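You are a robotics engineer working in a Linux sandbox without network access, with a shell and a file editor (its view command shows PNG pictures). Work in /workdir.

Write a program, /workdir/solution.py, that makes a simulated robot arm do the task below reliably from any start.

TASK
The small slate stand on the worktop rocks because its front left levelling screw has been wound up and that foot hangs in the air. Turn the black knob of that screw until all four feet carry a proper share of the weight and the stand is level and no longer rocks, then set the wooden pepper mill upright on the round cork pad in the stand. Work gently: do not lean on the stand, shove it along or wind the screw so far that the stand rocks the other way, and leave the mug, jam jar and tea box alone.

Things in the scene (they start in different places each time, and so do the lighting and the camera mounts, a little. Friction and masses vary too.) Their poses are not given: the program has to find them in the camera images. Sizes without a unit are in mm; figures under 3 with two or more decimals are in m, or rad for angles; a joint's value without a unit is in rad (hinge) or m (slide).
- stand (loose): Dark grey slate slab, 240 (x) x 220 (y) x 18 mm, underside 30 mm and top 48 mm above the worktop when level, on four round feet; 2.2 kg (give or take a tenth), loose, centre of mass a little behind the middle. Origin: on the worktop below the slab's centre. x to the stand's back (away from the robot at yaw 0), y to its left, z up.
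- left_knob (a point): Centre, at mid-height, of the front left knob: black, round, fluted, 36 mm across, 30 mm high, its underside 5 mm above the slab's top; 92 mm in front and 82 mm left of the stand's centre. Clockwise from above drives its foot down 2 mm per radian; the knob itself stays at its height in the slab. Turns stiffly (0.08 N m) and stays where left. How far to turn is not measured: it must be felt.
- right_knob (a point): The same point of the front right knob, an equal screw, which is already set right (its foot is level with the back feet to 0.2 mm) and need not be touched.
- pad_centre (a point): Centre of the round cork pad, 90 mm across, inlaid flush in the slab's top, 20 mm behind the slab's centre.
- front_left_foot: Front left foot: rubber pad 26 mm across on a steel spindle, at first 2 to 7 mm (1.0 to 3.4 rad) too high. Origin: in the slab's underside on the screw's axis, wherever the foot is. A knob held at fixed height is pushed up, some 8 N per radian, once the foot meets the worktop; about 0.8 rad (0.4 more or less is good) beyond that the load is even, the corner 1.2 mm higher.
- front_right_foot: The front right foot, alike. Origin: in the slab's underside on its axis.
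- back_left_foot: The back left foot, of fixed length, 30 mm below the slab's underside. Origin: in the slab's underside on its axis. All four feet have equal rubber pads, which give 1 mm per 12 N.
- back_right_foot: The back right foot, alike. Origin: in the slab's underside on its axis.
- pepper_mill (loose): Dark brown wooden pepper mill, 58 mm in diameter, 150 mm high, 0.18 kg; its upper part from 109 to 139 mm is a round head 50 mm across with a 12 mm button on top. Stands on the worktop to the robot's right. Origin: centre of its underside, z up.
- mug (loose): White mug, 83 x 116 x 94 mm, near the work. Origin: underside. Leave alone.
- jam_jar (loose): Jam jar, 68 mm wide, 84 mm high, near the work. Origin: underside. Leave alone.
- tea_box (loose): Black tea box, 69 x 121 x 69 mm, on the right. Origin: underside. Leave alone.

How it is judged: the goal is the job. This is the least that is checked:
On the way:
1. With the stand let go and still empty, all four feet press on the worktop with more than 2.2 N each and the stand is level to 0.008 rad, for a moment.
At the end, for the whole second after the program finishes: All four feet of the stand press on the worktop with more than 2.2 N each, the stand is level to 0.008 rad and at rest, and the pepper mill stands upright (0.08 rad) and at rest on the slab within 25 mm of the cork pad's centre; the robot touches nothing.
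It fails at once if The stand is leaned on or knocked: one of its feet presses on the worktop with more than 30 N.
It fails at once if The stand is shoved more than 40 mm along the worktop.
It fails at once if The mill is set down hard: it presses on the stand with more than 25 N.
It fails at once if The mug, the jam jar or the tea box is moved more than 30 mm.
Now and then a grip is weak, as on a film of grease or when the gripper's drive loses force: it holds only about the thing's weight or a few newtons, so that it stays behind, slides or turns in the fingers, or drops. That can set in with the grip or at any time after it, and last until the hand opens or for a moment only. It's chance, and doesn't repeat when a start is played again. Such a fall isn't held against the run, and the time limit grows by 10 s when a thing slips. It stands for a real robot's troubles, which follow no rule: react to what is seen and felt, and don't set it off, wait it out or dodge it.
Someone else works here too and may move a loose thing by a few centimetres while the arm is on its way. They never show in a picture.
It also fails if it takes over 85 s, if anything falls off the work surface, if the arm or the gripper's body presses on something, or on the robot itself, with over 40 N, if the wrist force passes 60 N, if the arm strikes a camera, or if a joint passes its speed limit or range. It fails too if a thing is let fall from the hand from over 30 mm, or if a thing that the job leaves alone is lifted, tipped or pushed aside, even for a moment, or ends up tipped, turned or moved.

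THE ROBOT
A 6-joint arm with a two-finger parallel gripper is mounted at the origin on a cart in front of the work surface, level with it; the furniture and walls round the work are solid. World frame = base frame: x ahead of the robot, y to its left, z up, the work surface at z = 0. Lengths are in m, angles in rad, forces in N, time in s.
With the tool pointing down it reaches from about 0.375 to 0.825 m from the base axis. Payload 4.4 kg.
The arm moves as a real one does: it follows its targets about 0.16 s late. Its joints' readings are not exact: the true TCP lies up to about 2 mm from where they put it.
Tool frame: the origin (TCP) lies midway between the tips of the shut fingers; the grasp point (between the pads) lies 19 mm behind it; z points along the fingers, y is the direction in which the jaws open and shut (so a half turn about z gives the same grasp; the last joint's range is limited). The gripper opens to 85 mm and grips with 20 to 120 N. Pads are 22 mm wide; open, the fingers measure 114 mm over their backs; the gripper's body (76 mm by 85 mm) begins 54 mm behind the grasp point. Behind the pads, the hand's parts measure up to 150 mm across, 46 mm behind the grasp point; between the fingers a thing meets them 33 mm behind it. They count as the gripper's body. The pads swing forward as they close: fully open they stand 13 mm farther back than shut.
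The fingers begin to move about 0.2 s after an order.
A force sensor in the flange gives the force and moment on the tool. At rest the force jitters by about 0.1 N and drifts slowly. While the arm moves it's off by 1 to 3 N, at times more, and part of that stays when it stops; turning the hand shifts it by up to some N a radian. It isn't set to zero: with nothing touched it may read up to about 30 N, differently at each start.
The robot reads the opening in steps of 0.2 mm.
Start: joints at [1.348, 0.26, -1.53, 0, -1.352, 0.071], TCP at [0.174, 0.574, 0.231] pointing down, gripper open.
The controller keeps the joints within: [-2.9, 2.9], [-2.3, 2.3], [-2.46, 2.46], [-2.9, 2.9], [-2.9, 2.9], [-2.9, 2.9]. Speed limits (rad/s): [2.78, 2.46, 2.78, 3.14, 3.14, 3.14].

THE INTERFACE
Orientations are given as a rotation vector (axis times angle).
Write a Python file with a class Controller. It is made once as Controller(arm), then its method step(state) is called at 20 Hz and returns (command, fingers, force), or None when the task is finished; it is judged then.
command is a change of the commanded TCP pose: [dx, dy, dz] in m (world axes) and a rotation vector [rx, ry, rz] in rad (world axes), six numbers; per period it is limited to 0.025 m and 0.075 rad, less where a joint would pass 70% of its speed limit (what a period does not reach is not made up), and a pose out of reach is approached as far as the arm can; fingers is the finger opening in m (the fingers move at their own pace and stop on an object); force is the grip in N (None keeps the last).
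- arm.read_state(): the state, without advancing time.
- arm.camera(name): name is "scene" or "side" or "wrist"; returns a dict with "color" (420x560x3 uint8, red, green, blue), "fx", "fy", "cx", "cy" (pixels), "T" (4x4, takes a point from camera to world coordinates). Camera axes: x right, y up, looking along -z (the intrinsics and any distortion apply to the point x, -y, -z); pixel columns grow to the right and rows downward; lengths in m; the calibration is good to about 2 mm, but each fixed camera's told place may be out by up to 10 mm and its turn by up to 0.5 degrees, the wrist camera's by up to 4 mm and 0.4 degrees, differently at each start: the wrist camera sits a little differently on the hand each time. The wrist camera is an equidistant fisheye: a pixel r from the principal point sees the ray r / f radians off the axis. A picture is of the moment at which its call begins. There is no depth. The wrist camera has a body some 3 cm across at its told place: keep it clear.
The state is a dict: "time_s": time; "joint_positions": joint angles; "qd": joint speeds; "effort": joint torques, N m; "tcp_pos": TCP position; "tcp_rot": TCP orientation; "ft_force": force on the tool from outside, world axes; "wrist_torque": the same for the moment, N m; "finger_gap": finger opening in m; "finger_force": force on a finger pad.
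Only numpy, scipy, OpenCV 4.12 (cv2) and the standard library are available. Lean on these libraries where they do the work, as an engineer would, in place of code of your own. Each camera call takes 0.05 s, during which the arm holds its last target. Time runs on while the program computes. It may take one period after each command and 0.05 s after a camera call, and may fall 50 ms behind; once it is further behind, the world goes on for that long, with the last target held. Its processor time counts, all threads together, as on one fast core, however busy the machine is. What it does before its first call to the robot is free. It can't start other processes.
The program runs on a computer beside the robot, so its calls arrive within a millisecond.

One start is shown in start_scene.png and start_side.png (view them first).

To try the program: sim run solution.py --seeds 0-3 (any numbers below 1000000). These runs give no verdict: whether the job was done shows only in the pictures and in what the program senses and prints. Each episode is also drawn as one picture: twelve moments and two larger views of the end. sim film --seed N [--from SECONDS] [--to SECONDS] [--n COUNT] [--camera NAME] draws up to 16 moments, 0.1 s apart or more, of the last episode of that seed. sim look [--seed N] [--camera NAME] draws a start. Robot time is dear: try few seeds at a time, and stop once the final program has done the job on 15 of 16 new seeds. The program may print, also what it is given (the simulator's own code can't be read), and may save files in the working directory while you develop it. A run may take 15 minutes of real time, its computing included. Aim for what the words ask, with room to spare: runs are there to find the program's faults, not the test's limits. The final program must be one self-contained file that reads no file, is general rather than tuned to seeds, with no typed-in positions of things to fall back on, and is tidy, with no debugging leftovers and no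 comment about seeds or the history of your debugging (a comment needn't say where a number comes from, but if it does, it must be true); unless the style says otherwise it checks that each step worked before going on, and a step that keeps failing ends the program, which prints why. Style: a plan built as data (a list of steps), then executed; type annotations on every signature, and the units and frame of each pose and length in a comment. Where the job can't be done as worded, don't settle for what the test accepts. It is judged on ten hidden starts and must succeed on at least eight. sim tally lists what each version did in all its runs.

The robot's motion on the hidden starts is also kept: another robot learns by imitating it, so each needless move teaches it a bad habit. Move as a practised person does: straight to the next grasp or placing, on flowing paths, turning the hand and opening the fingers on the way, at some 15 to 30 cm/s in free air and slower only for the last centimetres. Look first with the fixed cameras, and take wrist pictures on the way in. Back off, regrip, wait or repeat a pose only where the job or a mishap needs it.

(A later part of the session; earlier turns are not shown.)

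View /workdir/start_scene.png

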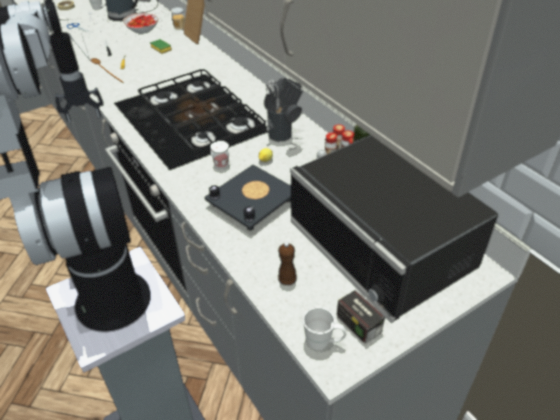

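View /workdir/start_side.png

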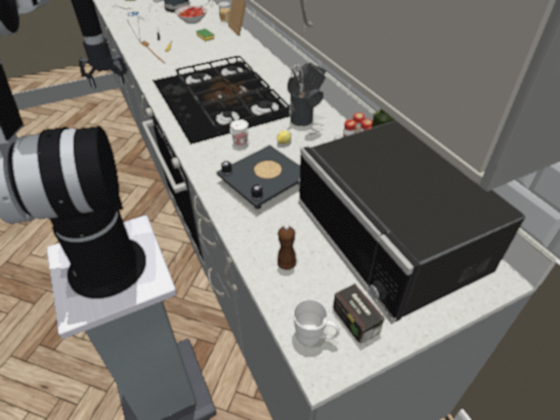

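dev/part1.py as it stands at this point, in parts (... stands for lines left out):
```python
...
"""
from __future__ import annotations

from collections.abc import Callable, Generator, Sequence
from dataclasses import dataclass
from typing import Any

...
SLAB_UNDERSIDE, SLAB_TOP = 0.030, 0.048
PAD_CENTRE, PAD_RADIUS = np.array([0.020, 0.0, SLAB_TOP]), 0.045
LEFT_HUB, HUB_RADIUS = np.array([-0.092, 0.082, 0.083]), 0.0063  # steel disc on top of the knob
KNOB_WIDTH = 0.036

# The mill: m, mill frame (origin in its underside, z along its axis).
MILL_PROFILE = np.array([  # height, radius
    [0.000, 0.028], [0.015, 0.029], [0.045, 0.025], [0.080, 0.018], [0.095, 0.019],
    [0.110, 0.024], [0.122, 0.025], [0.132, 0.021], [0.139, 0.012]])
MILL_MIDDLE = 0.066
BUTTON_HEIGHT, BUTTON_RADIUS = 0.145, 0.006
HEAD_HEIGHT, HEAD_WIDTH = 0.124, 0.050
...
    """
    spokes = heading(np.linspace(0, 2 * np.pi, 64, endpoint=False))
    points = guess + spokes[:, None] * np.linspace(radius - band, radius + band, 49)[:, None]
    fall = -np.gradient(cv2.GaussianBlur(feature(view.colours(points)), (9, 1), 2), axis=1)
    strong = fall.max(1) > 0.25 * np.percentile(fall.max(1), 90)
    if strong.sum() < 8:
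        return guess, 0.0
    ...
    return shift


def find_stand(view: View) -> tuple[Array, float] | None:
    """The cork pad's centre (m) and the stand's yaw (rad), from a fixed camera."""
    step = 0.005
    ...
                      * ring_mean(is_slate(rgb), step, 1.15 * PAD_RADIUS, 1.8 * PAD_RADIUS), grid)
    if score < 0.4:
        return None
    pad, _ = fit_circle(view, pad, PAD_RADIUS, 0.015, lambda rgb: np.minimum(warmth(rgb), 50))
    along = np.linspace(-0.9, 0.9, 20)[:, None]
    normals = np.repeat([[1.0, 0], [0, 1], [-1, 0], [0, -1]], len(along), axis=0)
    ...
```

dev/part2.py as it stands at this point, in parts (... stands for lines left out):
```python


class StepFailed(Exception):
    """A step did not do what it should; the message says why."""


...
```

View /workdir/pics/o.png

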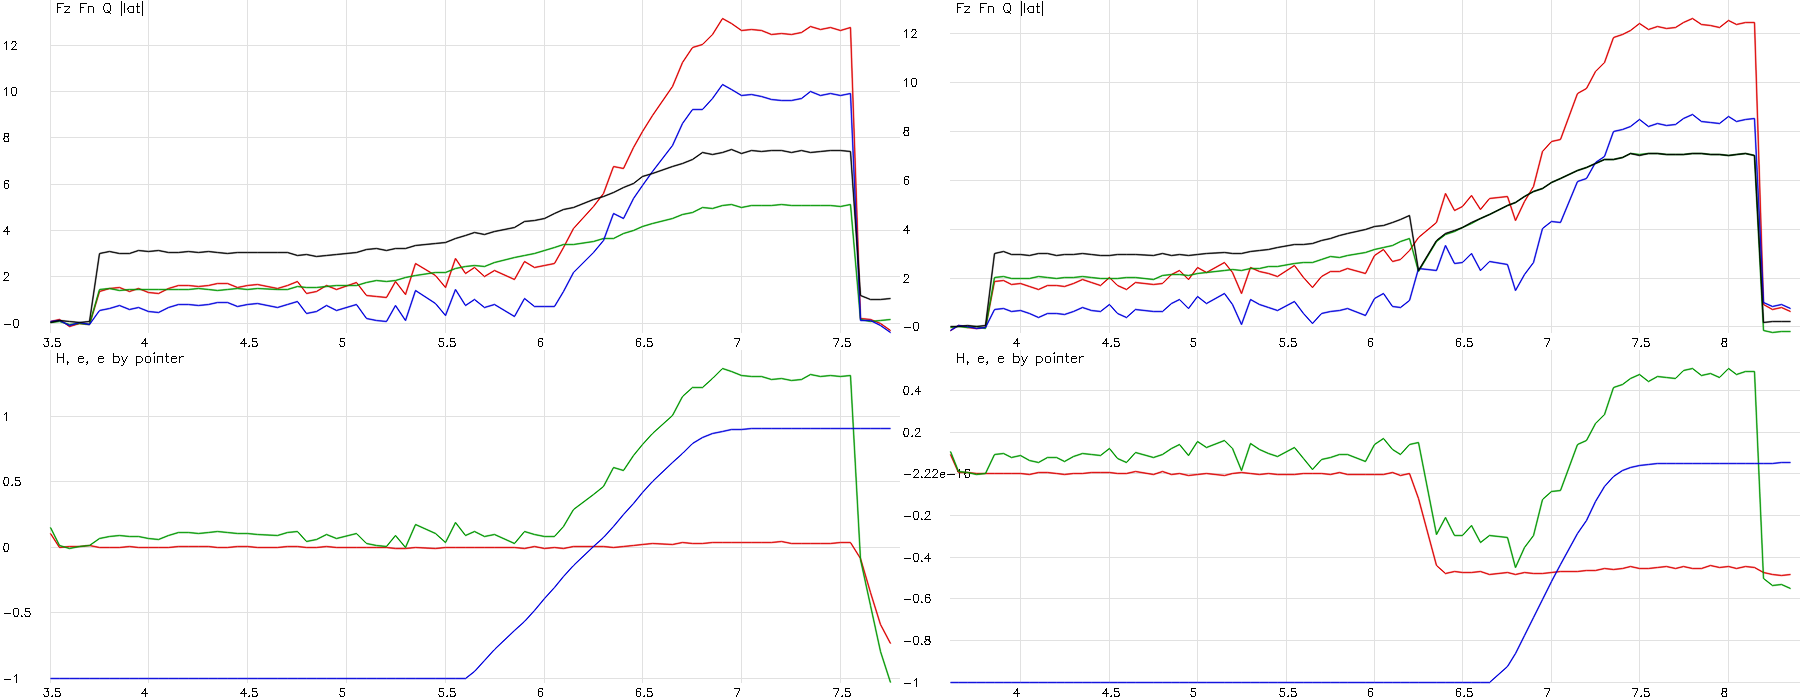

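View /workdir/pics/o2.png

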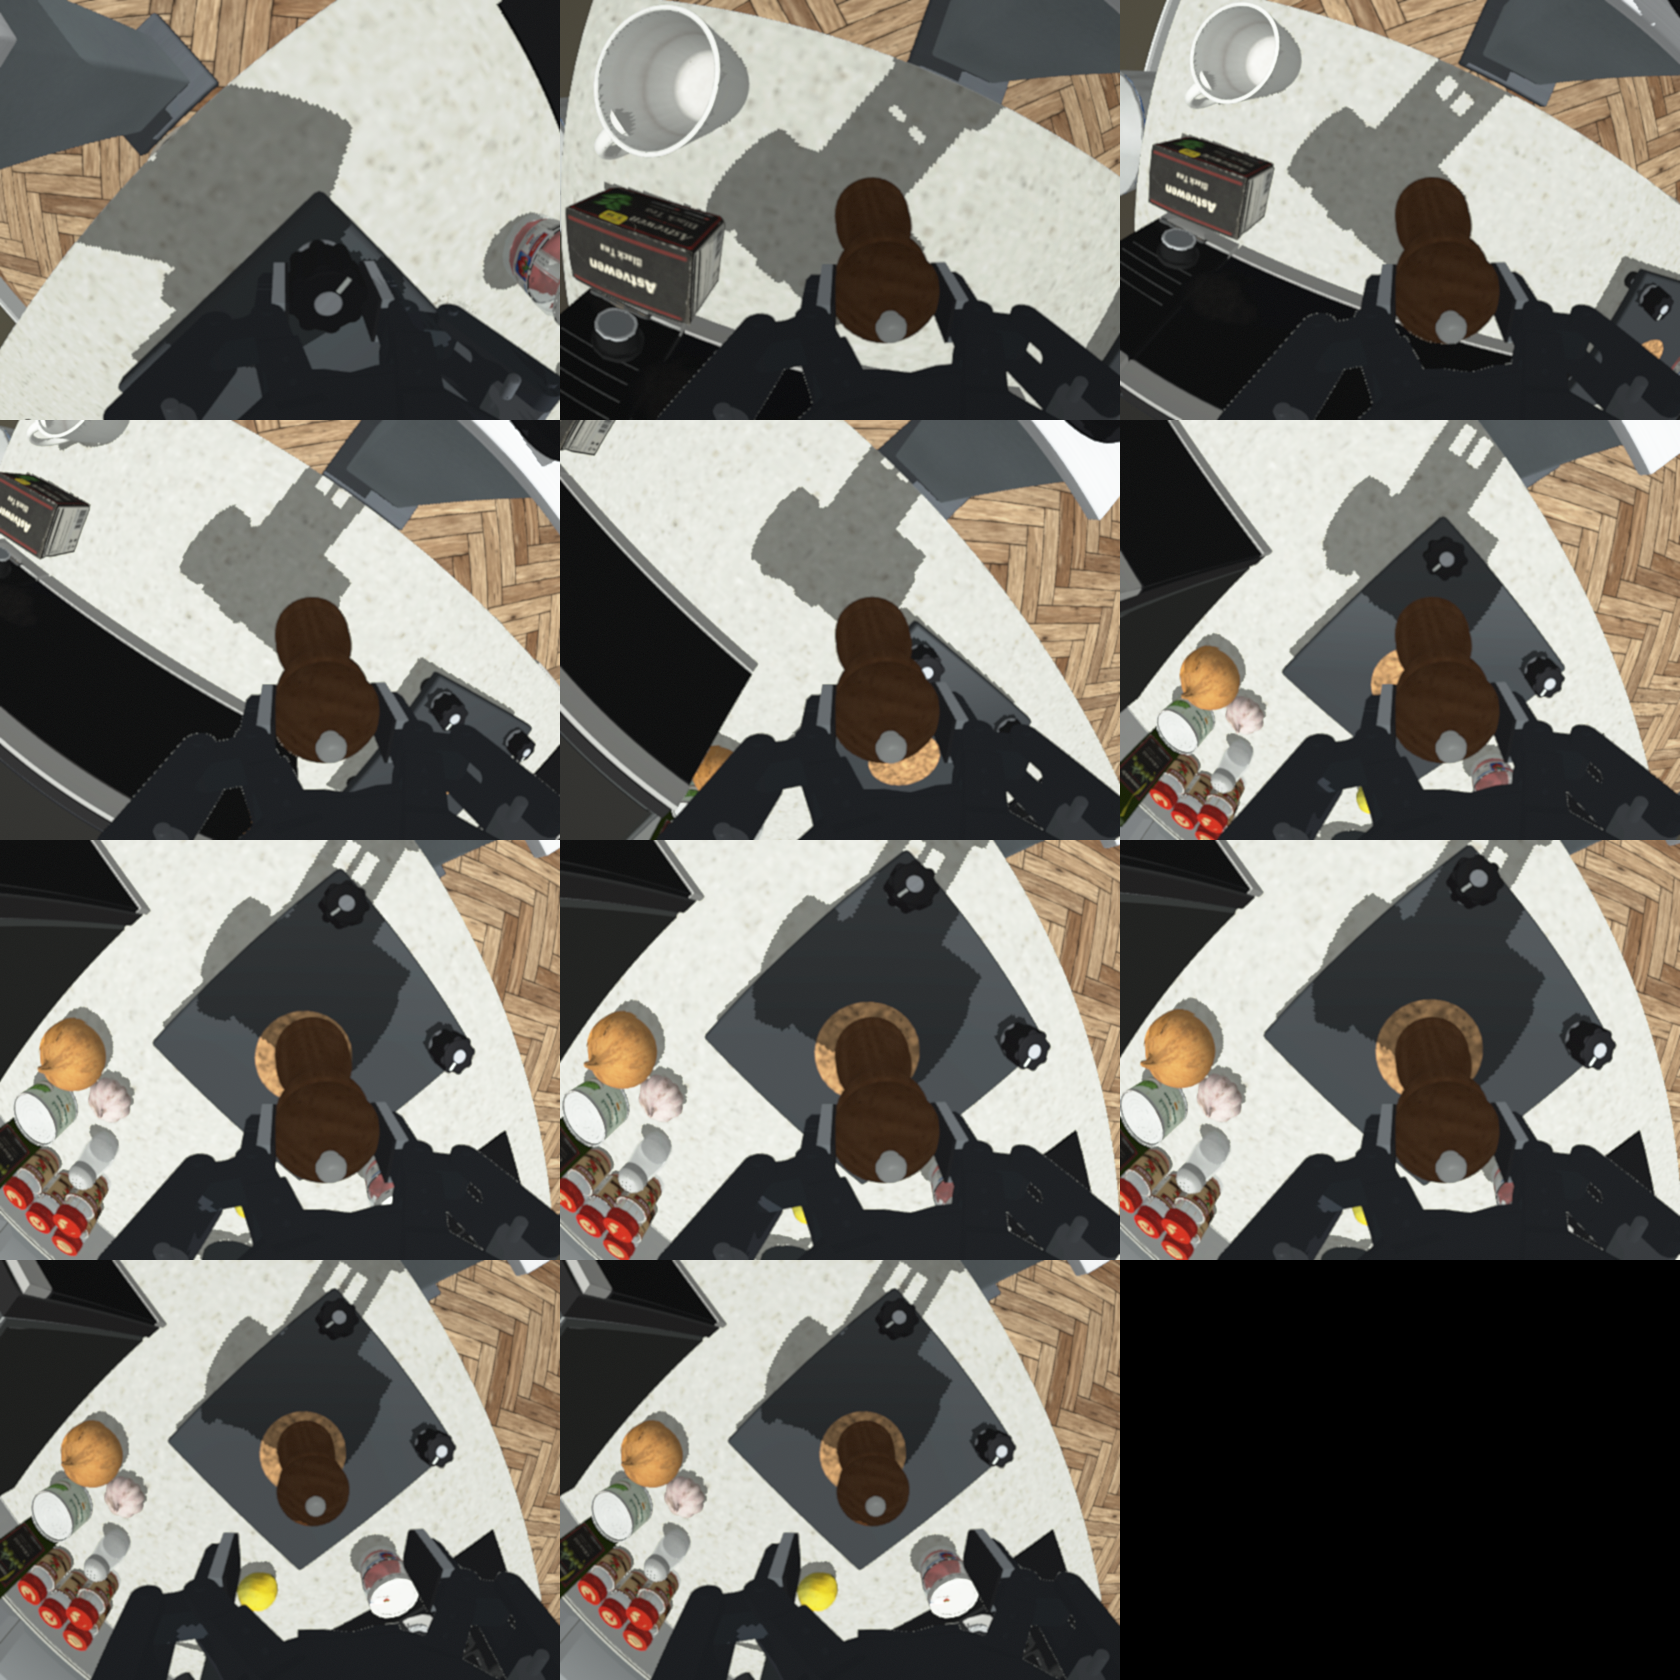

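```bash
cd /workdir; python3 - <<'E'
s=open('dev/part1.py').read()
s=s.replace("from collections.abc import","from collections import Counter\nfrom collections.abc import").replace("import dataclass","import dataclass, replace")
s=s.replace('''KNOB_WIDTH = 0.036
''','''KNOB_WIDTH = 0.036
OUTWARD = np.array([-0.665, 0.747, 0.0])  # unit normal to the diagonal it rocks on, towards the left knob
ROCK_RATIO = 0.56  # the knob's sideways travel per unit of rise as the stand rocks
FOOT_STIFFNESS = 12e3  # N/m
SCREW_PITCH = 0.002  # m/rad
EVEN_TURN = 0.8  # rad from the foot's first touch to an even load
''')
s=s.replace('''
REACH =''','''GRASP_DEPTH = 0.019  # from the TCP back to the grasp point
SENSOR_LEVER = 0.177  # from the force sensor to a gripped knob
GRIP_STIFFNESS = 28e3  # N/m along the fingers

REACH =''')
s=s.replace('''    fall = -np.gradient(cv2.GaussianBlur(feature(view.colours(points)), (9, 1), 2), axis=1)
''','''    profiles = cv2.GaussianBlur(feature(view.colours(points)), (9, 1), 2)
    fall = np.nan_to_num(-np.gradient(profiles, axis=1))
''')
s=s.replace("def find_stand(",'''def corkiness(rgb: Array) -> Array:
    """Warmth, cut off so that the cork's grain and shadows on it do not show."""
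    return np.minimum(warmth(rgb), 45)


def find_stand(''').replace("lambda rgb: np.minimum(warmth(rgb), 50)","corkiness")
s+='''

def find_pad(view: View, near: Array, within: float, mill: Array) -> Array | None:
    """Centre (m) of the cork pad, sought within (m) of near (m), from the wrist.

    The upright mill with its underside at mill (m) hides a part of it.
    """
    image = view.image.copy()
    image[cv2.dilate(mill_silhouette(view, mill, UP), np.ones((7, 7), np.uint8)) > 0] = np.nan
    view = replace(view, image=image)
    step = 0.002
    grid = square_grid(near, within + 1.3 * PAD_RADIUS, step)
    rgb = view.colours(grid)
    cork, slate = is_cork(rgb), is_slate(rgb)
    score = (ring_mean(cork, step, 0, PAD_RADIUS) - 0.3 * ring_mean(slate, step, 0, PAD_RADIUS)
             - ring_mean(cork, step, PAD_RADIUS, 1.3 * PAD_RADIUS))
    score[np.linalg.norm(grid - near, axis=-1) > within] = -1
    pad, match = peak(score, grid)
    if match < 0.12:
        return None
    pad, seen = fit_circle(view, pad, PAD_RADIUS, 0.007, corkiness)
    return pad if seen > 0.3 else None
'''
open('dev/part1.py','w').write(s)
E
cat > dev/part2.py <<'E'


# ---------------------------------------------------------------- moving

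PERIOD = 0.05  # s per command, and per picture
CRUISE, ACCELERATION, TURN_RATE = 0.25, 0.7, 1.3  # m/s, m/s^2, rad/s
FULLY_OPEN = 0.085  # m

State = dict[str, Any]
Command = tuple[Array, float, float]
Action = Generator[None, None, None]  # yields once per control period


class StepFailed(Exception):
    """A step did not do what it should; the message says why."""


def orientation(yaw: float, pitch: float) -> Rotation:
    """Tool frame pointing down with its x (the camera's side) at yaw (rad), then pitched (rad)."""
    return Rotation.from_euler("ZYX", [yaw, pitch, np.pi])


def bearing(vector: Array) -> float:
    """Direction (rad, from x) of a vector seen from above."""
    return float(np.arctan2(vector[1], vector[0]))


def wrapped(angle: float) -> float:
    return (angle + np.pi) % (2 * np.pi) - np.pi


def capped(vector: Array, size: float) -> Array:
    return vector * min(1.0, size / (np.linalg.norm(vector) + 1e-12))


class Path:
    """A rounded path of hand poses (x, y, z in m, yaw and pitch in rad) with its speed limits."""

    def __init__(self, start: Array, corners: Sequence[Array], angles: Sequence[float],
                 end_speed: float, creep: float) -> None:
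        """From the pose start past corners (m), slowing to end_speed (m/s) for the last creep (m)."""
        control = np.vstack([start[:3], *corners])
        degree = min(2, len(control) - 1)
        knots = np.pad(np.linspace(0, 1, len(control) - degree + 1), degree, "edge")
        points = BSpline(knots, control, degree)(np.linspace(0, 1, 200))
        chords = np.diff(points, axis=0)
        lengths = np.linalg.norm(chords, axis=1) + 1e-7
        # The hand turns on the way and has done so before the last centimetres.
        share = np.minimum(np.cumsum(lengths) / max(lengths.sum() - 0.05, 0.8 * lengths.sum()), 1)
        ramp = np.r_[0, np.cumsum(np.minimum(np.minimum(share, 1 - share), 0.15) * lengths)]
        turned = np.outer(ramp / ramp[-1], np.asarray(angles) - start[3:])
        self.poses = np.column_stack([points, start[3:] + turned])
        turns = np.linalg.norm(np.diff(turned, axis=0), axis=1)
        steps = np.maximum(lengths, turns * CRUISE / TURN_RATE)  # m; a turn counts as a length
        self.along = np.r_[0, np.cumsum(steps)]
        self.length = float(self.along[-1])
        bend = np.linalg.norm(np.gradient(chords / steps[:, None], axis=0), axis=1) / steps
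        self.speeds = np.minimum(np.sqrt(ACCELERATION / np.maximum(np.r_[0, bend], 1e-3)), CRUISE)
        self.speeds = np.minimum(self.speeds, end_speed + 3 * np.maximum(self.length - self.along - creep, 0))
        for i in reversed(range(len(steps))):
            self.speeds[i] = min(self.speeds[i], np.sqrt(self.speeds[i + 1] ** 2 + 2 * ACCELERATION * steps[i]))

    def pose(self, along: float) -> Array:
        return np.array([np.interp(along, self.along, column) for column in self.poses.T])

    def speed(self, along: float) -> float:
        return float(np.interp(along, self.along, self.speeds))


class Hand:
    """What the hand senses, the pose it is sent to, and its basic motions."""

    def __init__(self, arm: Any) -> None:
        self.arm = arm
        self.history: list[State] = [arm.read_state()]
        self.sent_position, self.sent_rotation = self.position, self.rotation
        # x, y, z of the TCP (m), yaw and pitch (rad)
        self.target = np.r_[self.position, bearing(self.rotation.apply([1, 0, 0])), 0.0]
        self.opening, self.grip = FULLY_OPEN, 30.0  # m, N
        self.camera_shift = np.zeros(3)  # m, tool frame
        self.last_look = -np.inf  # s
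        self.dt = PERIOD  # s that the next command has to cover

    @property
    def state(self) -> State:
        return self.history[-1]

    @property
    def now(self) -> float:
        return self.state["time_s"]

    @property
    def position(self) -> Array:
        return np.array(self.state["tcp_pos"])

    @property
    def rotation(self) -> Rotation:
        return Rotation.from_rotvec(self.state["tcp_rot"])

    @property
    def wrist_angle(self) -> float:
        """The last joint (rad); it grows as the hand turns clockwise seen from above."""
        return self.state["joint_positions"][5]

    @property
    def gap(self) -> float:
        return self.state["finger_gap"]

    def upward_force(self, periods: int = 1) -> float:
        """The raw reading (N), as the median of the last periods."""
        return float(np.median([state["ft_force"][2] for state in self.history[-periods:]]))

    def update(self, state: State) -> None:
        self.history.append(state)
        self.dt = PERIOD

    def command(self) -> Command:
        """The step towards the target, small enough for the arm to take it whole."""
        move = capped(self.target[:3] - self.sent_position, 0.022)
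        base_turn = np.linalg.norm(move[:2]) / np.linalg.norm(self.sent_position[:2])
        turn = (orientation(*self.target[3:]) * self.sent_rotation.inv()).as_rotvec()
        turn = capped(turn, min(0.074, 0.1 - base_turn))
        self.sent_position = self.sent_position + move
        self.sent_rotation = Rotation.from_rotvec(turn) * self.sent_rotation
        return np.r_[move, turn], self.opening, self.grip

    def look(self, camera: str = "wrist") -> View:
        """Take a picture; the state is brought up to its moment."""
        self.history[-1] = self.arm.read_state()
        shot = self.arm.camera(camera)
        self.dt += PERIOD
        self.last_look = self.now
        pose = np.array(shot["T"], float)
        if camera == "wrist":
            pose[:3, 3] += self.rotation.apply(self.camera_shift)
        return View(white_balanced(shot["color"]), np.array([shot["fx"], shot["fy"]]),
                    np.array([shot["cx"], shot["cy"]]), pose, camera == "wrist")

    def look_due(self, every: float) -> bool:
        return self.now - self.last_look > every - PERIOD / 2

    def in_tool_frame(self, point: Array) -> Array:
        return self.rotation.inv().apply(point - self.position)

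    def calibrate_camera(self) -> None:
        """Find where the wrist camera really sits from how it sees the open fingers."""
        view = self.look()
        pose = np.eye(4)
        pose[:3, :3] = self.rotation.inv().as_matrix() @ view.pose[:3, :3]
        pose[:3, 3] = self.in_tool_frame(view.eye)
        self.camera_shift += wrist_camera_shift(replace(view, pose=pose), self.gap)

    def wait(self, seconds: float, until: Callable[[], bool] = lambda: False) -> Action:
        end = self.now + seconds - PERIOD / 2
        while self.now < end and not until():
            yield

    def close(self, width: float, thing: str) -> Action:
        """Grip a thing that is width (m) across."""
        self.opening = 0.0
        yield from self.wait(1.5, lambda: self.state["finger_force"] > 0.5 * self.grip or self.gap < width / 2)
        if abs(self.gap - width) > 0.008:
            raise StepFailed(f"the fingers stopped at {1000 * self.gap:.0f} mm, not on the {thing}")

    def open(self, opening: float) -> Action:
        """Start opening to opening (m), and go on once the pads are clear of what they held."""
        clear = min(self.gap + 0.008, opening - 0.002)
        self.opening = opening
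        yield from self.wait(1.5, lambda: self.gap >= clear)
        if self.gap < clear:
            raise StepFailed("the fingers did not open")

    def glide(self, corners: Sequence[Array], yaw: float | None = None, pitch: float = 0.0, *,
              watch: Callable[[float], Array | None] | None = None, entry: float = 0.0,
              until: Callable[[], bool] = lambda: False, end_speed: float = 0.025,
              creep: float = 0.0) -> Action:
        """Flow past corners (m) to the last of them, turning to yaw and pitch (rad) on the way.

        watch is told the length left (m) and answers where the goal (m) now is, or None while it
        has not seen it. The last entry (m) is only travelled in line with a goal that was seen.
        """
        path = Path(self.target, corners, (self.target[3] if yaw is None else yaw, pitch), end_speed, creep)
        along = speed = held = 0.0
        shift, drift, error = np.zeros(3), np.zeros(3), np.zeros(3)
        while (along < path.length or np.linalg.norm(error[:2]) > 3e-4) and not until():
            goal = watch(path.length - along) if watch else corners[-1]
            error = np.zeros(3) if goal is None else goal - corners[-1] - shift
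            drift += capped(capped(7 * error, 0.15) - drift, 1.5 * self.dt)
            shift += drift * self.dt
            limit = path.speed(along + speed * self.dt)
            if goal is None or np.linalg.norm(error) > 0.004:
                limit = min(limit, 5 * max(path.length - along - entry, 0))
                held += self.dt * (limit < 0.02)
                if held > 2:
                    raise StepFailed("the wrist camera does not find the goal")
            speed = min(limit, speed + ACCELERATION * self.dt)
            along = min(along + speed * self.dt, path.length)
            self.target = path.pose(along) + np.r_[shift, 0, 0]
            yield

    def rise_to(self, height: float) -> Action:
        """Straight up to z = height (m)."""
        if self.target[2] < height - 0.002:
            yield from self.glide([np.r_[self.target[:2], height]], pitch=self.target[4], end_speed=0.08)

    def reach(self, goal: Array, yaw: float, over: float, entry: float,
              watch: Callable[[float], Array | None]) -> Action:
        """Arch over at z = over (m) and come straight down on goal (m); back off from a knock."""
        start, free = self.target[:3].copy(), self.upward_force(5)
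        corners = [goal]
        if np.linalg.norm((goal - start)[:2]) > 0.015:
            corners = [np.r_[goal[:2], over], goal + 0.02 * UP, goal]
            if start[2] < over - 0.03:
                corners = [start + 0.02 * UP, np.r_[start[:2], over], *corners]

        def knocked() -> bool:
            return self.upward_force() - free > 8

        yield from self.glide(corners, yaw, watch=watch, entry=entry, until=knocked)
        if knocked():
            self.target[:3] = self.position + 0.005 * UP
            raise StepFailed("the fingers met something on the way down")


# ---------------------------------------------------------------- feeling the foot

class FootGauge:
    """Tells from the wrench on the hand and its height what the front left foot is doing.

    The other three feet hold the corner with a third of a foot's stiffness. What pushes the
    corner up beyond that is the load on the front left foot.
    """

    def __init__(self, free: Sequence[State], gripped: Sequence[State], stand_yaw: float, wound: float) -> None:
        """free and gripped: states before and after the grip; wound: rad already past first touch."""
        self.outward = Rotation.from_euler("z", stand_yaw).apply(OUTWARD)
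        self.zero_force = np.mean([state["ft_force"][2] for state in free])
        self.zero_moment = np.mean([self.tool_moment(state) for state in free], axis=0)
        upward, _, push = (np.mean(values, axis=0) for values in zip(*map(self.forces, gripped)))
        stiffness = FOOT_STIFFNESS * (4 / 3 if wound > 0.15 else 1 / 3)
        corner = 0.75 * SCREW_PITCH * wound - push / stiffness  # gripping presses it down a little
        self.zero_height = gripped[-1]["tcp_pos"][2] + upward / GRIP_STIFFNESS - corner
        self.drift = 0.0  # N

    @staticmethod
    def tool_moment(state: State) -> Array:
        return Rotation.from_rotvec(state["tcp_rot"]).inv().apply(state["wrist_torque"])

    def forces(self, state: State) -> tuple[float, Array, float]:
        """On the hand (N): upward force, sideways force, and the two as one push against rocking.

        The sideways force is taken from the moment, which drifts far less as the hand turns.
        """
        moment = Rotation.from_rotvec(state["tcp_rot"]).apply(self.tool_moment(state) - self.zero_moment)
        sideways = np.cross(UP, moment) / SENSOR_LEVER
        upward = state["ft_force"][2] - self.zero_force
        return upward, sideways, upward - ROCK_RATIO * sideways @ self.outward

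    def foot(self, state: State) -> tuple[float, float]:
        """The foot's load (N) and, if it is down, how far (rad) it is wound past first touch."""
        upward, _, push = self.forces(state)
        corner = state["tcp_pos"][2] - self.zero_height + upward / GRIP_STIFFNESS
        load = push + corner * FOOT_STIFFNESS / 3 - self.drift
        return load, (corner + load / FOOT_STIFFNESS) / SCREW_PITCH


# ---------------------------------------------------------------- the job

KNOB_GRIP_HEIGHT = 0.057  # m, TCP
MILL_GRIP_HEIGHT = HEAD_HEIGHT - GRASP_DEPTH  # m, TCP above the mill's underside
KNOB_OPENING = 0.056  # m
KNOB_YAW = 1.1  # rad from the bearing: leaves the wrist room for the whole winding in one grip
MILL_YAW = -2.5  # rad from the bearing: camera and fingers away from what stands at the back
WRIST_END = 2.7  # rad
WINDING_RATE = 0.8  # rad/s
TRIES = 4


@dataclass(frozen=True)
class Step:
    """One step of the plan. If act fails, recover runs and the plan goes on at resume."""
    name: str
    act: Callable[[], Action]
    recover: Callable[[], Action]
    resume: str


class Controller:
    def __init__(self, arm: Any) -> None:
        self.hand = Hand(arm)
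        self.pad = np.zeros(3)  # m, centre of the cork pad
        self.stand_yaw = 0.0  # rad
        self.mill = np.zeros(3)  # m, centre of the mill's underside
        self.wound = 0.0  # rad that the screw is past the foot's first touch
        self.ungripped: list[State] = []  # the moments before the fingers met the knob
        self.plan = [
            Step("survey", self.survey, self.pause, "survey"),
            Step("grip the knob", self.grip_knob, self.back_off_knob, "grip the knob"),
            Step("level the stand", self.wind_screw, self.release_knob, "grip the knob"),
            Step("release the knob", self.release_knob, self.pause, "release the knob"),
            Step("grip the mill", self.grip_mill, self.find_mill_again, "grip the mill"),
            Step("set the mill on the pad", self.place_mill, self.find_mill_again, "grip the mill"),
            Step("let go and check", self.withdraw, self.find_mill_again, "grip the mill"),
        ]
        self.program = self.execute()

    def step(self, state: State) -> Command | None:
        self.hand.update(state)
        try:
            next(self.program)
        except StopIteration:
            return None
        return self.hand.command()

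    def execute(self) -> Action:
        names = [step.name for step in self.plan]
        failures: Counter[str] = Counter()
        index = 0
        while index < len(self.plan):
            step = self.plan[index]
            try:
                yield from step.act()
                index += 1
            except StepFailed as reason:
                print(f"{self.hand.now:.1f} s: '{step.name}' failed: {reason}")
                failures[step.name] += 1
                try:
                    yield from step.recover()
                except StepFailed as further:
                    print(f"Stopped: could not recover, {further}")
                    return
                if failures[step.name] >= TRIES:
                    print(f"Stopped: '{step.name}' failed {TRIES} times")
                    return
                index = names.index(step.resume)
        print(f"{self.hand.now:.1f} s: the stand is level and the mill is on its pad")

    def pause(self) -> Action:
        yield from self.hand.wait(0.3)

    # The stand

    @property
    def hub(self) -> Array:
        """Centre (m) of the top of the left knob."""
        return self.pad + Rotation.from_euler("z", self.stand_yaw).apply(LEFT_HUB - PAD_CENTRE)

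    def locate_stand(self, views: Sequence[View]) -> None:
        found = [stand for stand in map(find_stand, views) if stand is not None]
        if not found:
            raise StepFailed("the fixed cameras do not show the stand")
        self.pad, self.stand_yaw = (np.mean(values, axis=0) for values in zip(*found))

    def survey(self) -> Action:
        self.hand.calibrate_camera()
        views = [self.hand.look("scene"), self.hand.look("side")]
        self.locate_stand(views)
        found = [mill for mill in (find_mill(view, 0.0) for view in views) if mill is not None]
        if not found:
            raise StepFailed("the fixed cameras do not show the mill")
        self.mill = np.mean(found, axis=0)
        yield

    def grip_knob(self) -> Action:
        hand, last_seen = self.hand, -np.inf

        def watch(left: float) -> Array | None:
            nonlocal last_seen
            if left < 0.2 and hand.look_due(0.15):
                hub = find_hub(hand.look(), self.hub, 0.06)
                if hub is not None:
                    self.pad, last_seen = self.pad + hub - self.hub, hand.now
            return np.r_[self.hub[:2], KNOB_GRIP_HEIGHT] if hand.now - last_seen < 0.4 else None

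        hand.opening = KNOB_OPENING
        goal = np.r_[self.hub[:2], KNOB_GRIP_HEIGHT]
        regrip = np.linalg.norm(goal - hand.position) < 0.01 and hand.wrist_angle < WRIST_END - 1.2
        yield from hand.reach(goal, hand.target[3] if regrip else bearing(goal) + KNOB_YAW, 0.16, 0.04, watch)
        yield from hand.close(KNOB_WIDTH, "knob")
        self.ungripped = [state for state in hand.history[-8:] if state["finger_force"] < 0.5][-3:]
        hand.target[:3] = hand.position

    def back_off_knob(self) -> Action:
        yield from self.release_knob()
        yield from self.hand.rise_to(0.14)
        self.locate_stand([self.hand.look("scene"), self.hand.look("side")])

    def knob_in_hand(self) -> tuple[Array, float] | None:
        """The gripped knob's hub (m) and the direction of its pointer (rad), in the tool frame."""
        view = self.hand.look()
        hub = find_hub(view, self.hand.position + (LEFT_HUB[2] - KNOB_GRIP_HEIGHT) * UP, 0.006)
        angle = None if hub is None else pointer_angle(view, hub)
        if angle is None:
            return None
        return self.hand.in_tool_frame(hub), bearing(self.hand.rotation.inv().apply(heading(angle)))

    def wind_screw(self) -> Action:
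        """Turn clockwise until the foot is felt to land, then on until it carries its share."""
        hand = self.hand
        yield
        first = self.knob_in_hand()
        if first is None:
            raise StepFailed("the knob is not seen between the fingers")
        yield
        gauge = FootGauge(self.ungripped, hand.history[-2:], self.stand_yaw, self.wound)
        start_angle, start_yaw = hand.wrist_angle, hand.target[3]
        touches: list[float] = []  # estimates of the turn (rad) at which the foot first touched
        turned = sent = rate = slip = 0.0  # rad clockwise since the grip; rate in rad/s
        stop = WRIST_END - start_angle
        while sent < stop - 0.005 or turned < sent - 0.02:
            advance = hand.wrist_angle - start_angle - turned
            turned += advance
            if hand.look_due(0.3) and (seen := self.knob_in_hand()) is not None:
                slip = -wrapped(seen[1] - first[1])
                print('DBG slip', round(turned, 2), round(slip, 3), ((seen[0] - first[0]) * 1000).round(2))
                if abs(slip) > 0.08 or np.linalg.norm(seen[0] - first[0]) > 0.0015:
                    hand.target[3] = start_yaw - turned
                    self.wound = max(turned - slip - np.median(touches), 0) if touches else self.wound
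                    raise StepFailed("the knob slips in the fingers")

            loads, past = np.transpose([gauge.foot(state) for state in hand.history[-3:]])
            if not touches and loads.min() < 2:
                gauge.drift += np.clip(loads[-1], -3 * abs(advance), 3 * abs(advance))
            elif len(touches) < 8:
                touches.append(turned - past[-1])
                stop = min(np.median(touches) + EVEN_TURN, WRIST_END - start_angle)

            # Give way sideways so as not to drag the stand, and upwards once the corner rises.
            _, sideways, push = gauge.forces(hand.state)
            hand.target[:3] += 3e-4 * (sideways - capped(sideways, 3.0)) * hand.dt
            if touches:
                hand.target[2] += 3e-4 * (push - gauge.drift) * hand.dt
            rate = min(WINDING_RATE, rate + 3 * hand.dt, np.sqrt(6 * max(stop - sent, 0)))
            sent = min(sent + rate * hand.dt, max(stop, sent))
            hand.target[3] = start_yaw - sent
            print('DBG g %.2f %.3f %.2f %.3f %.2f %.2f %.2f %.2f' % (hand.now, turned, loads[-1], past[-1], push, gauge.drift, np.linalg.norm(sideways), 1000*(hand.position[2]-gauge.zero_height)))
            yield

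        felt = float(np.mean([gauge.foot(state)[1] for state in hand.history[-3:]]))
        self.wound = max(felt, 0.0) if touches else 0.0
        print('DBG end', touches and np.round(touches, 2), sent, felt)
        if not touches:
            raise StepFailed("the wrist is at its end and the foot has not landed")
        if felt < EVEN_TURN - 0.3:
            raise StepFailed("the foot does not carry its share yet")

    def release_knob(self) -> Action:
        yield from self.hand.open(KNOB_OPENING)

    # The mill

    def grip_mill(self) -> Action:
        hand, last_seen = self.hand, -np.inf

        def watch(left: float) -> Array | None:
            nonlocal last_seen
            if left < 0.4:
                hand.opening = FULLY_OPEN
            if left < 0.22 and hand.look_due(0.15):
                button = find_button(hand.look(), self.mill + BUTTON_HEIGHT * UP, 0.06)
                if button is not None:
                    self.mill, last_seen = button - BUTTON_HEIGHT * UP, hand.now
            return self.mill + MILL_GRIP_HEIGHT * UP if hand.now - last_seen < 0.4 else None

        goal = self.mill + MILL_GRIP_HEIGHT * UP
        yield from hand.reach(goal, bearing(goal) + MILL_YAW, goal[2] + 0.115, 0.055, watch)
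        yield from hand.close(HEAD_WIDTH, "mill")

    def button_in_hand(self, view: View) -> Array | None:
        """Where (m, tool frame) the gripped mill's button appears."""
        button = find_button(view, self.hand.position + (BUTTON_HEIGHT - MILL_GRIP_HEIGHT) * UP, 0.02)
        return None if button is None else self.hand.in_tool_frame(button)

    def place_mill(self) -> Action:
        hand = self.hand
        first = self.button_in_hand(hand.look())
        hang = hand.position[2] - self.mill[2]  # m from the TCP down to the mill's underside
        overrun = 0.008
        seen_pad, free = False, None

        def watch(left: float) -> Array | None:
            nonlocal seen_pad, free
            if hand.gap < 0.03:
                raise StepFailed("the mill has slipped from the fingers")
            if hand.look_due(0.2):
                view = hand.look()
                button = self.button_in_hand(view)
                print('DBG carry', round(hand.now, 2), hand.position.round(4), None if button is None else (button * 1000).round(1), hand.gap, round(hand.state['finger_force'], 1))
                if left < 0.12:
                    pad = find_pad(view, self.pad, 0.06, hand.position - hang * UP)
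                    print('DBG pad', None if pad is None else pad.round(4), self.pad.round(4))
                    if pad is not None:
                        self.pad, seen_pad = pad, True
            if free is None and left < 0.04:
                free = hand.upward_force(8)
            return self.pad + (hang - overrun) * UP if seen_pad else None

        def touched() -> bool:
            return free is not None and hand.upward_force() - free > 3.5

        start, goal = hand.target[:3].copy(), self.pad + (hang - overrun) * UP
        over = hang + 0.11
        via = np.r_[min(start[0], goal[0]), goal[1] + np.clip(start[1] - goal[1], -0.1, 0.1), over]
        yield from hand.glide([np.r_[start[:2], over - 0.01], via, np.r_[goal[:2], over - 0.01], goal],
                              bearing(goal) + MILL_YAW, watch=watch, entry=overrun + 0.012, until=touched,
                              end_speed=0.005, creep=overrun + 0.002)
        if not touched():
            raise StepFailed("the mill was not felt to touch the pad")
        print('DBG touch', hand.position[2] - hang - SLAB_TOP)
        hand.target[2] = hand.position[2] + 0.0005
        self.mill = np.r_[hand.position[:2], SLAB_TOP]

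    def withdraw(self) -> Action:
        hand = self.hand
        yield from hand.open(FULLY_OPEN)
        yield from hand.rise_to(SLAB_TOP + BUTTON_HEIGHT + 0.03)
        view = hand.look()
        button = find_button(view, self.mill + BUTTON_HEIGHT * UP, 0.02)
        if button is None:
            raise StepFailed("the mill does not stand where it was set")
        self.mill = button - BUTTON_HEIGHT * UP
        pad = find_pad(view, self.pad, 0.06, self.mill)
        self.pad = self.pad if pad is None else pad
        print('DBG final', self.mill, pad)
        if np.linalg.norm(self.mill - self.pad) > PAD_RADIUS - MILL_PROFILE[:, 1].max():
            raise StepFailed("the mill is not wholly on the pad")

    def find_mill_again(self) -> Action:
        hand = self.hand
        yield from hand.wait(0.5)
        yield from hand.open(FULLY_OPEN)
        yield from hand.rise_to(0.24)
        yield from hand.wait(0.5)
        views = [hand.look("scene"), hand.look("side"), hand.look()]
        found = [mill for mill in (find_mill(view, 0.0) for view in views) if mill is not None]
        if not found:
            raise StepFailed("the cameras do not show the mill")
        self.mill = np.mean(found, axis=0)
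E
cat > dev/go.sh <<'E'
#!/bin/bash
# usage: go.sh SEEDS [extra-wrapper]
cd /workdir; cat dev/part1.py dev/part2.py > dev/sol_dbg.py; cat dev/sol_dbg.py dev/wrap.txt $2 > dev/run.py
sim run dev/run.py --seeds $1 > data/out_$1.txt 2>&1; cp data/out_$1.txt data/last.txt
E
chmod +x dev/go.sh; dev/go.sh 2-5; grep -v 'DBG g' data/last.txt
```

```text
seed 2: ran (19.0 s)
  peaks (forces smoothed over 0.04 s; joint_speed as a share of its limit): {'wrist_N': 24.8, 'joint_speed': 0.28}; upsets: ['pepper_mill was moved 19 mm at 11.1 s']
  printed:
    DBG slip 0.02 -0.0 [-0.02  0.03 -0.  ]
    DBG slip 0.19 0.002 [-0.01 -0.02 -0.  ]
    DBG slip 0.43 0.003 [-0.02 -0.12  0.  ]
    DBG slip 0.67 0.02 [ 0.08 -0.16  0.  ]
    DBG slip 0.91 -0.002 [-0.12 -0.2   0.  ]
    DBG slip 1.15 -0.0 [-0.14 -0.06  0.  ]
    DBG slip 1.39 0.003 [-0.13 -0.02  0.  ]
    DBG slip 1.63 0.006 [-0.14  0.02  0.  ]
    DBG slip 1.87 0.01 [-0.11  0.03  0.  ]
    DBG slip 2.11 0.011 [-0.1   0.14  0.  ]
    DBG slip 2.36 0.01 [-0.1   0.18  0.  ]
    DBG slip 2.6 0.004 [-0.2   0.17  0.  ]
    DBG slip 2.84 0.051 [-0.27  0.16  0.  ]
    DBG slip 3.07 0.008 [-0.1   0.24  0.  ]
    DBG end [2.44 2.46 2.44 2.44 2.43 2.39 2.41 2.39] 3.233084690110833 0.846655263706666
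    DBG carry 13.0 [ 0.512  -0.2133  0.1053] [ -0.2   0.1 -40. ] 0.04752 31.1
    DBG carry 13.2 [ 0.5046 -0.2095  0.1227] [ -0.    0.1 -40. ] 0.04752 31.1
    DBG carry 13.4 [ 0.5101 -0.1936  0.168 ] [ -0.1   0.1 -40. ] 0.04752 31.1
    DBG carry 13.6 [ 0.5148 -0.1549  0.2012] [ -0.1   0.1 -40. ] 0.04752 31.1
    DBG carry 13.8 [ 0.5177 -0.106   0.2146] [ -0.    0.1 -40. ] 0.04752 31.1
    DBG carry 14.0 [ 0.5177 -0.0555  0.2155] [ -0.1   0.1 -40. ] 0.04752 31.1
    DBG carry 14.2 [ 0.5204 -0.006   0.2154] [ -0.1   0.1 -40. ] 0.04752 31.1
    DBG carry 14.4 [0.5346 0.0413 0.2162] [ -0.2   0.2 -40. ] 0.04752 31.1
    DBG pad None [0.5885 0.1192 0.048 ]
    DBG carry 14.6 [0.5597 0.0813 0.2109] [  0.    0.2 -40. ] 0.04752 31.1
    DBG pad None [0.5885 0.1192 0.048 ]
    DBG carry 14.8 [0.5747 0.1028 0.1943] [ -0.1   0.1 -40. ] 0.04752 31.1
    DBG pad None [0.5885 0.1192 0.048 ]
    DBG carry 15.0 [0.5825 0.1121 0.1797] [ -0.1   0.1 -40. ] 0.04752 31.1
    DBG pad [0.5854 0.1194 0.048 ] [0.5885 0.1192 0.048 ]
    DBG carry 15.2 [0.5865 0.1162 0.1717] [  0.1   0.1 -40. ] 0.04752 31.1
    DBG pad [0.5852 0.1194 0.048 ] [0.5854 0.1194 0.048 ]
    DBG carry 15.4 [0.5892 0.1191 0.1688] [ -0.    0.2 -40. ] 0.04752 31.1
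    DBG pad [0.5849 0.1193 0.048 ] [0.5852 0.1194 0.048 ]
    DBG carry 15.6 [0.5856 0.1188 0.1608] [  0.1   0.1 -40. ] 0.04752 31.1
    DBG pad [0.5852 0.1192 0.048 ] [0.5849 0.1193 0.048 ]
    DBG carry 15.8 [0.585  0.1188 0.1572] [  0.2   0.1 -40. ] 0.04752 31.1
    DBG pad [0.5853 0.1192 0.048 ] [0.5852 0.1192 0.048 ]
    DBG carry 16.0 [0.5853 0.1189 0.1561] [  0.1   0.1 -40. ] 0.04752 31.1
    DBG pad [0.5852 0.1191 0.048 ] [0.5853 0.1192 0.048 ]
    DBG carry 16.2 [0.5853 0.1189 0.1547] [  0.1   0.2 -40. ] 0.04752 31.1
    DBG pad [0.5853 0.1191 0.048 ] [0.5852 0.1191 0.048 ]
    DBG carry 16.4 [0.5853 0.1189 0.1536] [  0.1   0.1 -40. ] 0.04752 31.1
    DBG pad [0.5852 0.1191 0.048 ] [0.5853 0.1191 0.048 ]
    DBG carry 16.6 [0.5854 0.1189 0.1526] [ -0.    0.1 -40. ] 0.04752 31.3
    DBG pad [0.5852 0.1191 0.048 ] [0.5852 0.1191 0.048 ]
    DBG touch -0.0003228876587948737
    DBG final [0.58751815 0.12159538 0.048     ] [0.58472906 0.11958669 0.048     ]
    17.6 s: the stand is level and the mill is on its pad
    LOG /workdir/data/r_1799215164280542610
seed 3: ran (17.4 s)
  peaks (forces smoothed over 0.04 s; joint_speed as a share of its limit): {'wrist_N': 22.37, 'joint_speed': 0.28}; upsets: ['pepper_mill was moved 25 mm at 9.0 s']
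  printed:
    DBG slip 0.01 0.0 [-0.01 -0.01 -0.  ]
    DBG slip 0.19 -0.002 [-0.03 -0.03 -0.  ]
    DBG slip 0.43 -0.0 [-0.04 -0.04 -0.  ]
    DBG slip 0.67 0.003 [-0.05 -0.07 -0.  ]
    DBG slip 0.91 0.003 [-0.1  -0.09 -0.  ]
    DBG slip 1.15 0.001 [-0.18 -0.07 -0.  ]
    DBG slip 1.39 0.0 [-0.29 -0.04 -0.  ]
    DBG slip 1.63 0.002 [-0.31  0.01 -0.  ]
    DBG slip 1.87 0.001 [-0.29  0.1  -0.  ]
    DBG slip 2.1 0.001 [-0.11  0.2  -0.  ]
    DBG end [1.37 1.36 1.34 1.36 1.3  1.33 1.32 1.3 ] 2.137950535562294 0.8948422952172043
    DBG carry 11.45 [ 0.4588 -0.1996  0.106 ] [  1.2  -1.  -40. ] 0.04728 28.5
    DBG carry 11.65 [ 0.4493 -0.1959  0.12  ] [  1.2  -1.1 -40. ] 0.04704 31.1
    DBG carry 11.85 [ 0.4548 -0.1821  0.1656] [  1.4  -1.  -40. ] 0.04704 31.2
    DBG carry 12.05 [ 0.4589 -0.1448  0.1984] [  1.2  -1.  -40. ] 0.04704 31.2
    DBG carry 12.25 [ 0.4634 -0.0965  0.2131] [  1.  -1. -40.] 0.04704 31.2
    DBG carry 12.45 [ 0.4643 -0.0461  0.214 ] [  1.   -1.1 -40. ] 0.04704 31.2
    DBG carry 12.65 [0.4689 0.0026 0.2131] [  0.8  -1.  -40. ] 0.04704 31.1
    DBG carry 12.85 [0.4887 0.0476 0.2137] [  1.  -1. -40.] 0.04704 31.1
    DBG pad None [0.5533 0.1216 0.048 ]
    DBG carry 13.05 [0.5172 0.0833 0.207 ] [  1.  -1. -40.] 0.04704 31.2
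    DBG pad None [0.5533 0.1216 0.048 ]
    DBG carry 13.25 [0.5365 0.1035 0.1912] [  1.1  -1.  -40. ] 0.04704 31.1
    DBG pad None [0.5533 0.1216 0.048 ]
    DBG carry 13.45 [0.5464 0.1142 0.1803] [  1.2  -1.  -40. ] 0.04704 31.1
    DBG pad [0.5538 0.1213 0.048 ] [0.5533 0.1216 0.048 ]
    DBG carry 13.65 [0.5506 0.1186 0.1723] [  1.2  -1.  -40. ] 0.04704 31.1
    DBG pad [0.5537 0.1213 0.048 ] [0.5538 0.1213 0.048 ]
    DBG carry 13.85 [0.5525 0.1201 0.165 ] [  1.2  -1.  -40. ] 0.04704 31.1
    DBG pad [0.5537 0.1212 0.048 ] [0.5537 0.1213 0.048 ]
    DBG carry 14.05 [0.5539 0.121  0.1615] [  1.3  -1.1 -40. ] 0.04704 31.1
    DBG pad [0.5536 0.1212 0.048 ] [0.5537 0.1212 0.048 ]
    DBG carry 14.25 [0.5551 0.1216 0.1603] [  1.3  -1.  -40. ] 0.04704 31.1
    DBG pad [0.5536 0.1212 0.048 ] [0.5536 0.1212 0.048 ]
    DBG carry 14.45 [0.5557 0.1218 0.1591] [  1.3  -1.  -40. ] 0.04704 31.2
    DBG pad [0.5535 0.1212 0.048 ] [0.5536 0.1212 0.048 ]
    DBG carry 14.65 [0.5548 0.1212 0.1569] [  1.2  -1.  -40. ] 0.04704 31.1
    DBG pad [0.5536 0.1212 0.048 ] [0.5535 0.1212 0.048 ]
    DBG carry 14.85 [0.5536 0.121  0.1549] [  1.4  -1.  -40. ] 0.04704 31.1
    DBG pad [0.5536 0.1212 0.048 ] [0.5536 0.1212 0.048 ]
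    DBG carry 15.05 [0.5538 0.1211 0.1539] [  1.3  -1.  -40. ] 0.04704 31.2
    DBG pad [0.5536 0.1212 0.048 ] [0.5536 0.1212 0.048 ]
    DBG touch -0.0003897247199671078
    DBG final [0.55512447 0.12285123 0.048     ] [0.5536335  0.12128664 0.048     ]
    16.1 s: the stand is level and the mill is on its pad
    LOG /workdir/data/r_1799215164240374364
seed 4: ran (17.8 s)
  peaks (forces smoothed over 0.04 s; joint_speed as a share of its limit): {'wrist_N': 22.7, 'joint_speed': 0.28}
  printed:
    DBG slip 0.01 0.0 [ 0.    0.01 -0.  ]
    DBG slip 0.19 -0.0 [-0.   -0.03  0.  ]
    DBG slip 0.43 -0.003 [-0.03 -0.07  0.  ]
    DBG slip 0.67 0.001 [-0.05 -0.06  0.  ]
    DBG slip 0.91 0.001 [-0.06 -0.08  0.  ]
    DBG slip 1.15 0.002 [-0.13 -0.03  0.  ]
    DBG slip 1.39 0.0 [-0.17 -0.02  0.  ]
    DBG slip 1.63 0.002 [-0.22  0.02  0.  ]
    DBG slip 1.87 0.003 [-0.29  0.07  0.  ]
    DBG end [1.2  1.17 1.2  1.23 1.22 1.21 1.2  1.23] 2.0063685193484027 0.7860759292285137
    DBG carry 11.6 [ 0.488  -0.2774  0.1058] [  1.   -0.5 -40. ] 0.0468 28.3
    DBG carry 11.8 [ 0.4791 -0.2724  0.119 ] [  1.2  -0.4 -40. ] 0.0468 31.1
    DBG carry 12.0 [ 0.4843 -0.2552  0.1636] [  1.2  -0.4 -40. ] 0.0468 31.1
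    DBG carry 12.2 [ 0.4928 -0.2159  0.2005] [  1.1  -0.4 -40. ] 0.0468 31.1
    DBG carry 12.4 [ 0.4916 -0.1663  0.2111] [  1.   -0.4 -40. ] 0.0468 31.1
    DBG carry 12.6 [ 0.4917 -0.116   0.2143] [  1.   -0.4 -40. ] 0.0468 31.1
    DBG carry 12.8 [ 0.4942 -0.0658  0.2158] [  0.9  -0.4 -40. ] 0.0468 31.1
    DBG carry 13.0 [ 0.4981 -0.0163  0.2155] [  1.   -0.4 -40. ] 0.0468 31.1
    DBG carry 13.2 [0.5116 0.0311 0.2159] [  0.9  -0.4 -40. ] 0.0468 31.1
    DBG pad None [0.5878 0.123  0.048 ]
    DBG carry 13.4 [0.5389 0.0723 0.2135] [  0.9  -0.4 -40. ] 0.0468 31.1
    DBG pad None [0.5878 0.123  0.048 ]
    DBG carry 13.6 [0.5635 0.099  0.2006] [  1.   -0.3 -40. ] 0.0468 31.1
    DBG pad None [0.5878 0.123  0.048 ]
    DBG carry 13.8 [0.5763 0.1119 0.185 ] [  0.9  -0.4 -40. ] 0.0468 31.1
    DBG pad [0.5884 0.1225 0.048 ] [0.5878 0.123  0.048 ]
    DBG carry 14.0 [0.5836 0.1183 0.176 ] [  1.1  -0.4 -40. ] 0.0468 31.1
    DBG pad [0.5882 0.1226 0.048 ] [0.5884 0.1225 0.048 ]
    DBG carry 14.2 [0.5864 0.1205 0.1677] [  1.   -0.3 -40. ] 0.0468 31.1
    DBG pad [0.588  0.1226 0.048 ] [0.5882 0.1226 0.048 ]
    DBG carry 14.4 [0.588  0.1217 0.1628] [  1.1  -0.4 -40. ] 0.0468 31.1
    DBG pad [0.588  0.1226 0.048 ] [0.588  0.1226 0.048 ]
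    DBG carry 14.6 [0.5892 0.1225 0.161 ] [  1.   -0.3 -40. ] 0.0468 31.1
    DBG pad [0.5879 0.1227 0.048 ] [0.588  0.1226 0.048 ]
    DBG carry 14.8 [0.5899 0.1229 0.1595] [  1.1  -0.3 -40. ] 0.0468 31.1
    DBG pad [0.5879 0.1227 0.048 ] [0.5879 0.1227 0.048 ]
    DBG carry 15.0 [0.5896 0.1229 0.1578] [  1.   -0.4 -40. ] 0.0468 31.1
    DBG pad [0.5879 0.1226 0.048 ] [0.5879 0.1227 0.048 ]
    DBG carry 15.2 [0.588  0.1225 0.1552] [  1.1  -0.4 -40. ] 0.0468 31.1
    DBG pad [0.588  0.1226 0.048 ] [0.5879 0.1226 0.048 ]
    DBG carry 15.4 [0.5881 0.1226 0.1543] [  1.1  -0.3 -40. ] 0.0468 31.1
    DBG pad [0.5879 0.1226 0.048 ] [0.588  0.1226 0.048 ]
    DBG touch -0.0003066511935680555
    DBG final [0.58922987 0.12319281 0.048     ] [0.58806981 0.12278479 0.048     ]
    16.4 s: the stand is level and the mill is on its pad
    LOG /workdir/data/r_1799215164242780407
seed 5: ran (19.05 s)
  peaks (forces smoothed over 0.04 s; joint_speed as a share of its limit): {'wrist_N': 21.26, 'joint_speed': 0.28}
  printed:
    DBG slip 0.01 0.001 [-0.01 -0.   -0.  ]
    DBG slip 0.19 0.0 [-0.02 -0.04 -0.  ]
    DBG slip 0.43 0.001 [ 0.03 -0.08 -0.  ]
    DBG slip 0.67 0.001 [-0.02 -0.17 -0.  ]
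    DBG slip 0.91 0.005 [-0.1  -0.21  0.  ]
    DBG slip 1.15 0.001 [-0.21 -0.2   0.  ]
    DBG slip 1.39 0.002 [-0.31 -0.2   0.  ]
    DBG slip 1.63 0.001 [-0.25  0.03  0.  ]
    DBG slip 1.88 0.002 [-0.27  0.08  0.  ]
    DBG slip 2.12 0.005 [-0.3   0.13  0.  ]
    DBG slip 2.36 0.004 [-0.32  0.16  0.  ]
    DBG slip 2.59 0.007 [-0.34  0.2   0.  ]
    DBG end [1.72 1.75 1.81 1.88 1.91 1.97 2.02 2.05] 2.6952536835989003 0.6220995624969992
    DBG carry 12.45 [ 0.4528 -0.2907  0.1057] [  0.4   0.8 -40. ] 0.046560000000000004 29.4
    DBG carry 12.65 [ 0.444  -0.2848  0.1197] [  0.3   0.8 -40. ] 0.04632 31.0
    DBG carry 12.85 [ 0.4497 -0.2661  0.1636] [  0.4   0.9 -40. ] 0.04632 31.0
    DBG carry 13.05 [ 0.4573 -0.2264  0.198 ] [  0.5   0.9 -40. ] 0.04632 31.0
    DBG carry 13.25 [ 0.4562 -0.177   0.2089] [  0.5   0.9 -40. ] 0.04632 31.0
    DBG carry 13.45 [ 0.4564 -0.1268  0.2135] [  0.5   0.9 -40. ] 0.04632 31.0
    DBG carry 13.65 [ 0.4575 -0.0764  0.215 ] [  0.5   0.9 -40. ] 0.04632 31.0
    DBG carry 13.85 [ 0.4614 -0.0263  0.2158] [  0.5   0.9 -40. ] 0.04632 31.0
    DBG carry 14.05 [0.4672 0.0221 0.2149] [  0.4   0.9 -40. ] 0.04632 31.0
    DBG carry 14.25 [0.4857 0.0679 0.2154] [  0.3   0.9 -40. ] 0.04632 31.0
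    DBG carry 14.45 [0.5164 0.1056 0.2128] [  0.5   0.8 -40. ] 0.04632 31.0
    DBG pad None [0.5816 0.1578 0.048 ]
    DBG carry 14.65 [0.5494 0.1313 0.2017] [  0.5   0.9 -40. ] 0.04632 31.0
    DBG pad None [0.5816 0.1578 0.048 ]
    DBG carry 14.85 [0.5662 0.1445 0.1863] [  0.5   0.9 -40. ] 0.04632 31.0
    DBG pad [0.5818 0.1572 0.048 ] [0.5816 0.1578 0.048 ]
    DBG carry 15.05 [0.5756 0.1523 0.1776] [  0.6   0.9 -40. ] 0.04632 31.0
    DBG pad [0.5805 0.1572 0.048 ] [0.5818 0.1572 0.048 ]
    DBG carry 15.25 [0.579  0.155  0.1689] [  0.5   0.9 -40. ] 0.04632 31.0
    DBG pad [0.5804 0.1573 0.048 ] [0.5805 0.1572 0.048 ]
    DBG carry 15.45 [0.5808 0.1567 0.1645] [  0.7   0.8 -40. ] 0.04632 31.0
    DBG pad [0.5801 0.1572 0.048 ] [0.5804 0.1573 0.048 ]
    DBG carry 15.65 [0.582  0.1576 0.1621] [  0.5   0.9 -40. ] 0.04632 31.0
    DBG pad [0.5801 0.1573 0.048 ] [0.5801 0.1572 0.048 ]
    DBG carry 15.85 [0.5816 0.1576 0.1593] [  0.5   0.9 -40. ] 0.04632 31.0
    DBG pad [0.5801 0.1572 0.048 ] [0.5801 0.1573 0.048 ]
    DBG carry 16.05 [0.58   0.1571 0.1564] [  0.5   0.9 -40. ] 0.04632 31.0
    DBG pad [0.5802 0.1572 0.048 ] [0.5801 0.1572 0.048 ]
    DBG carry 16.25 [0.5802 0.1572 0.1553] [  0.5   0.9 -40. ] 0.04632 31.0
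    DBG pad [0.5802 0.1572 0.048 ] [0.5802 0.1572 0.048 ]
    DBG carry 16.45 [0.5801 0.1572 0.1541] [  0.5   0.9 -40. ] 0.04632 31.0
    DBG pad [0.5802 0.1572 0.048 ] [0.5802 0.1572 0.048 ]
    DBG carry 16.65 [0.5801 0.1572 0.1531] [  0.5   0.9 -40. ] 0.04632 31.1
    DBG pad [0.5803 0.1572 0.048 ] [0.5802 0.1572 0.048 ]
    DBG touch -0.0008060715048126832
    DBG final [0.5805314  0.15916891 0.048     ] [0.58014147 0.15728421 0.048     ]
    17.7 s: the stand is level and the mill is on its pad
    LOG /workdir/data/r_1799215164242775313
seed 2 drawn, picture: /workdir/pics/film_17_2.png
seed 3 drawn, picture: /workdir/pics/film_17_3.png
seed 4 drawn, picture: /workdir/pics/film_17_4.png
seed 5 drawn, picture: /workdir/pics/film_17_5.png
4 run
```

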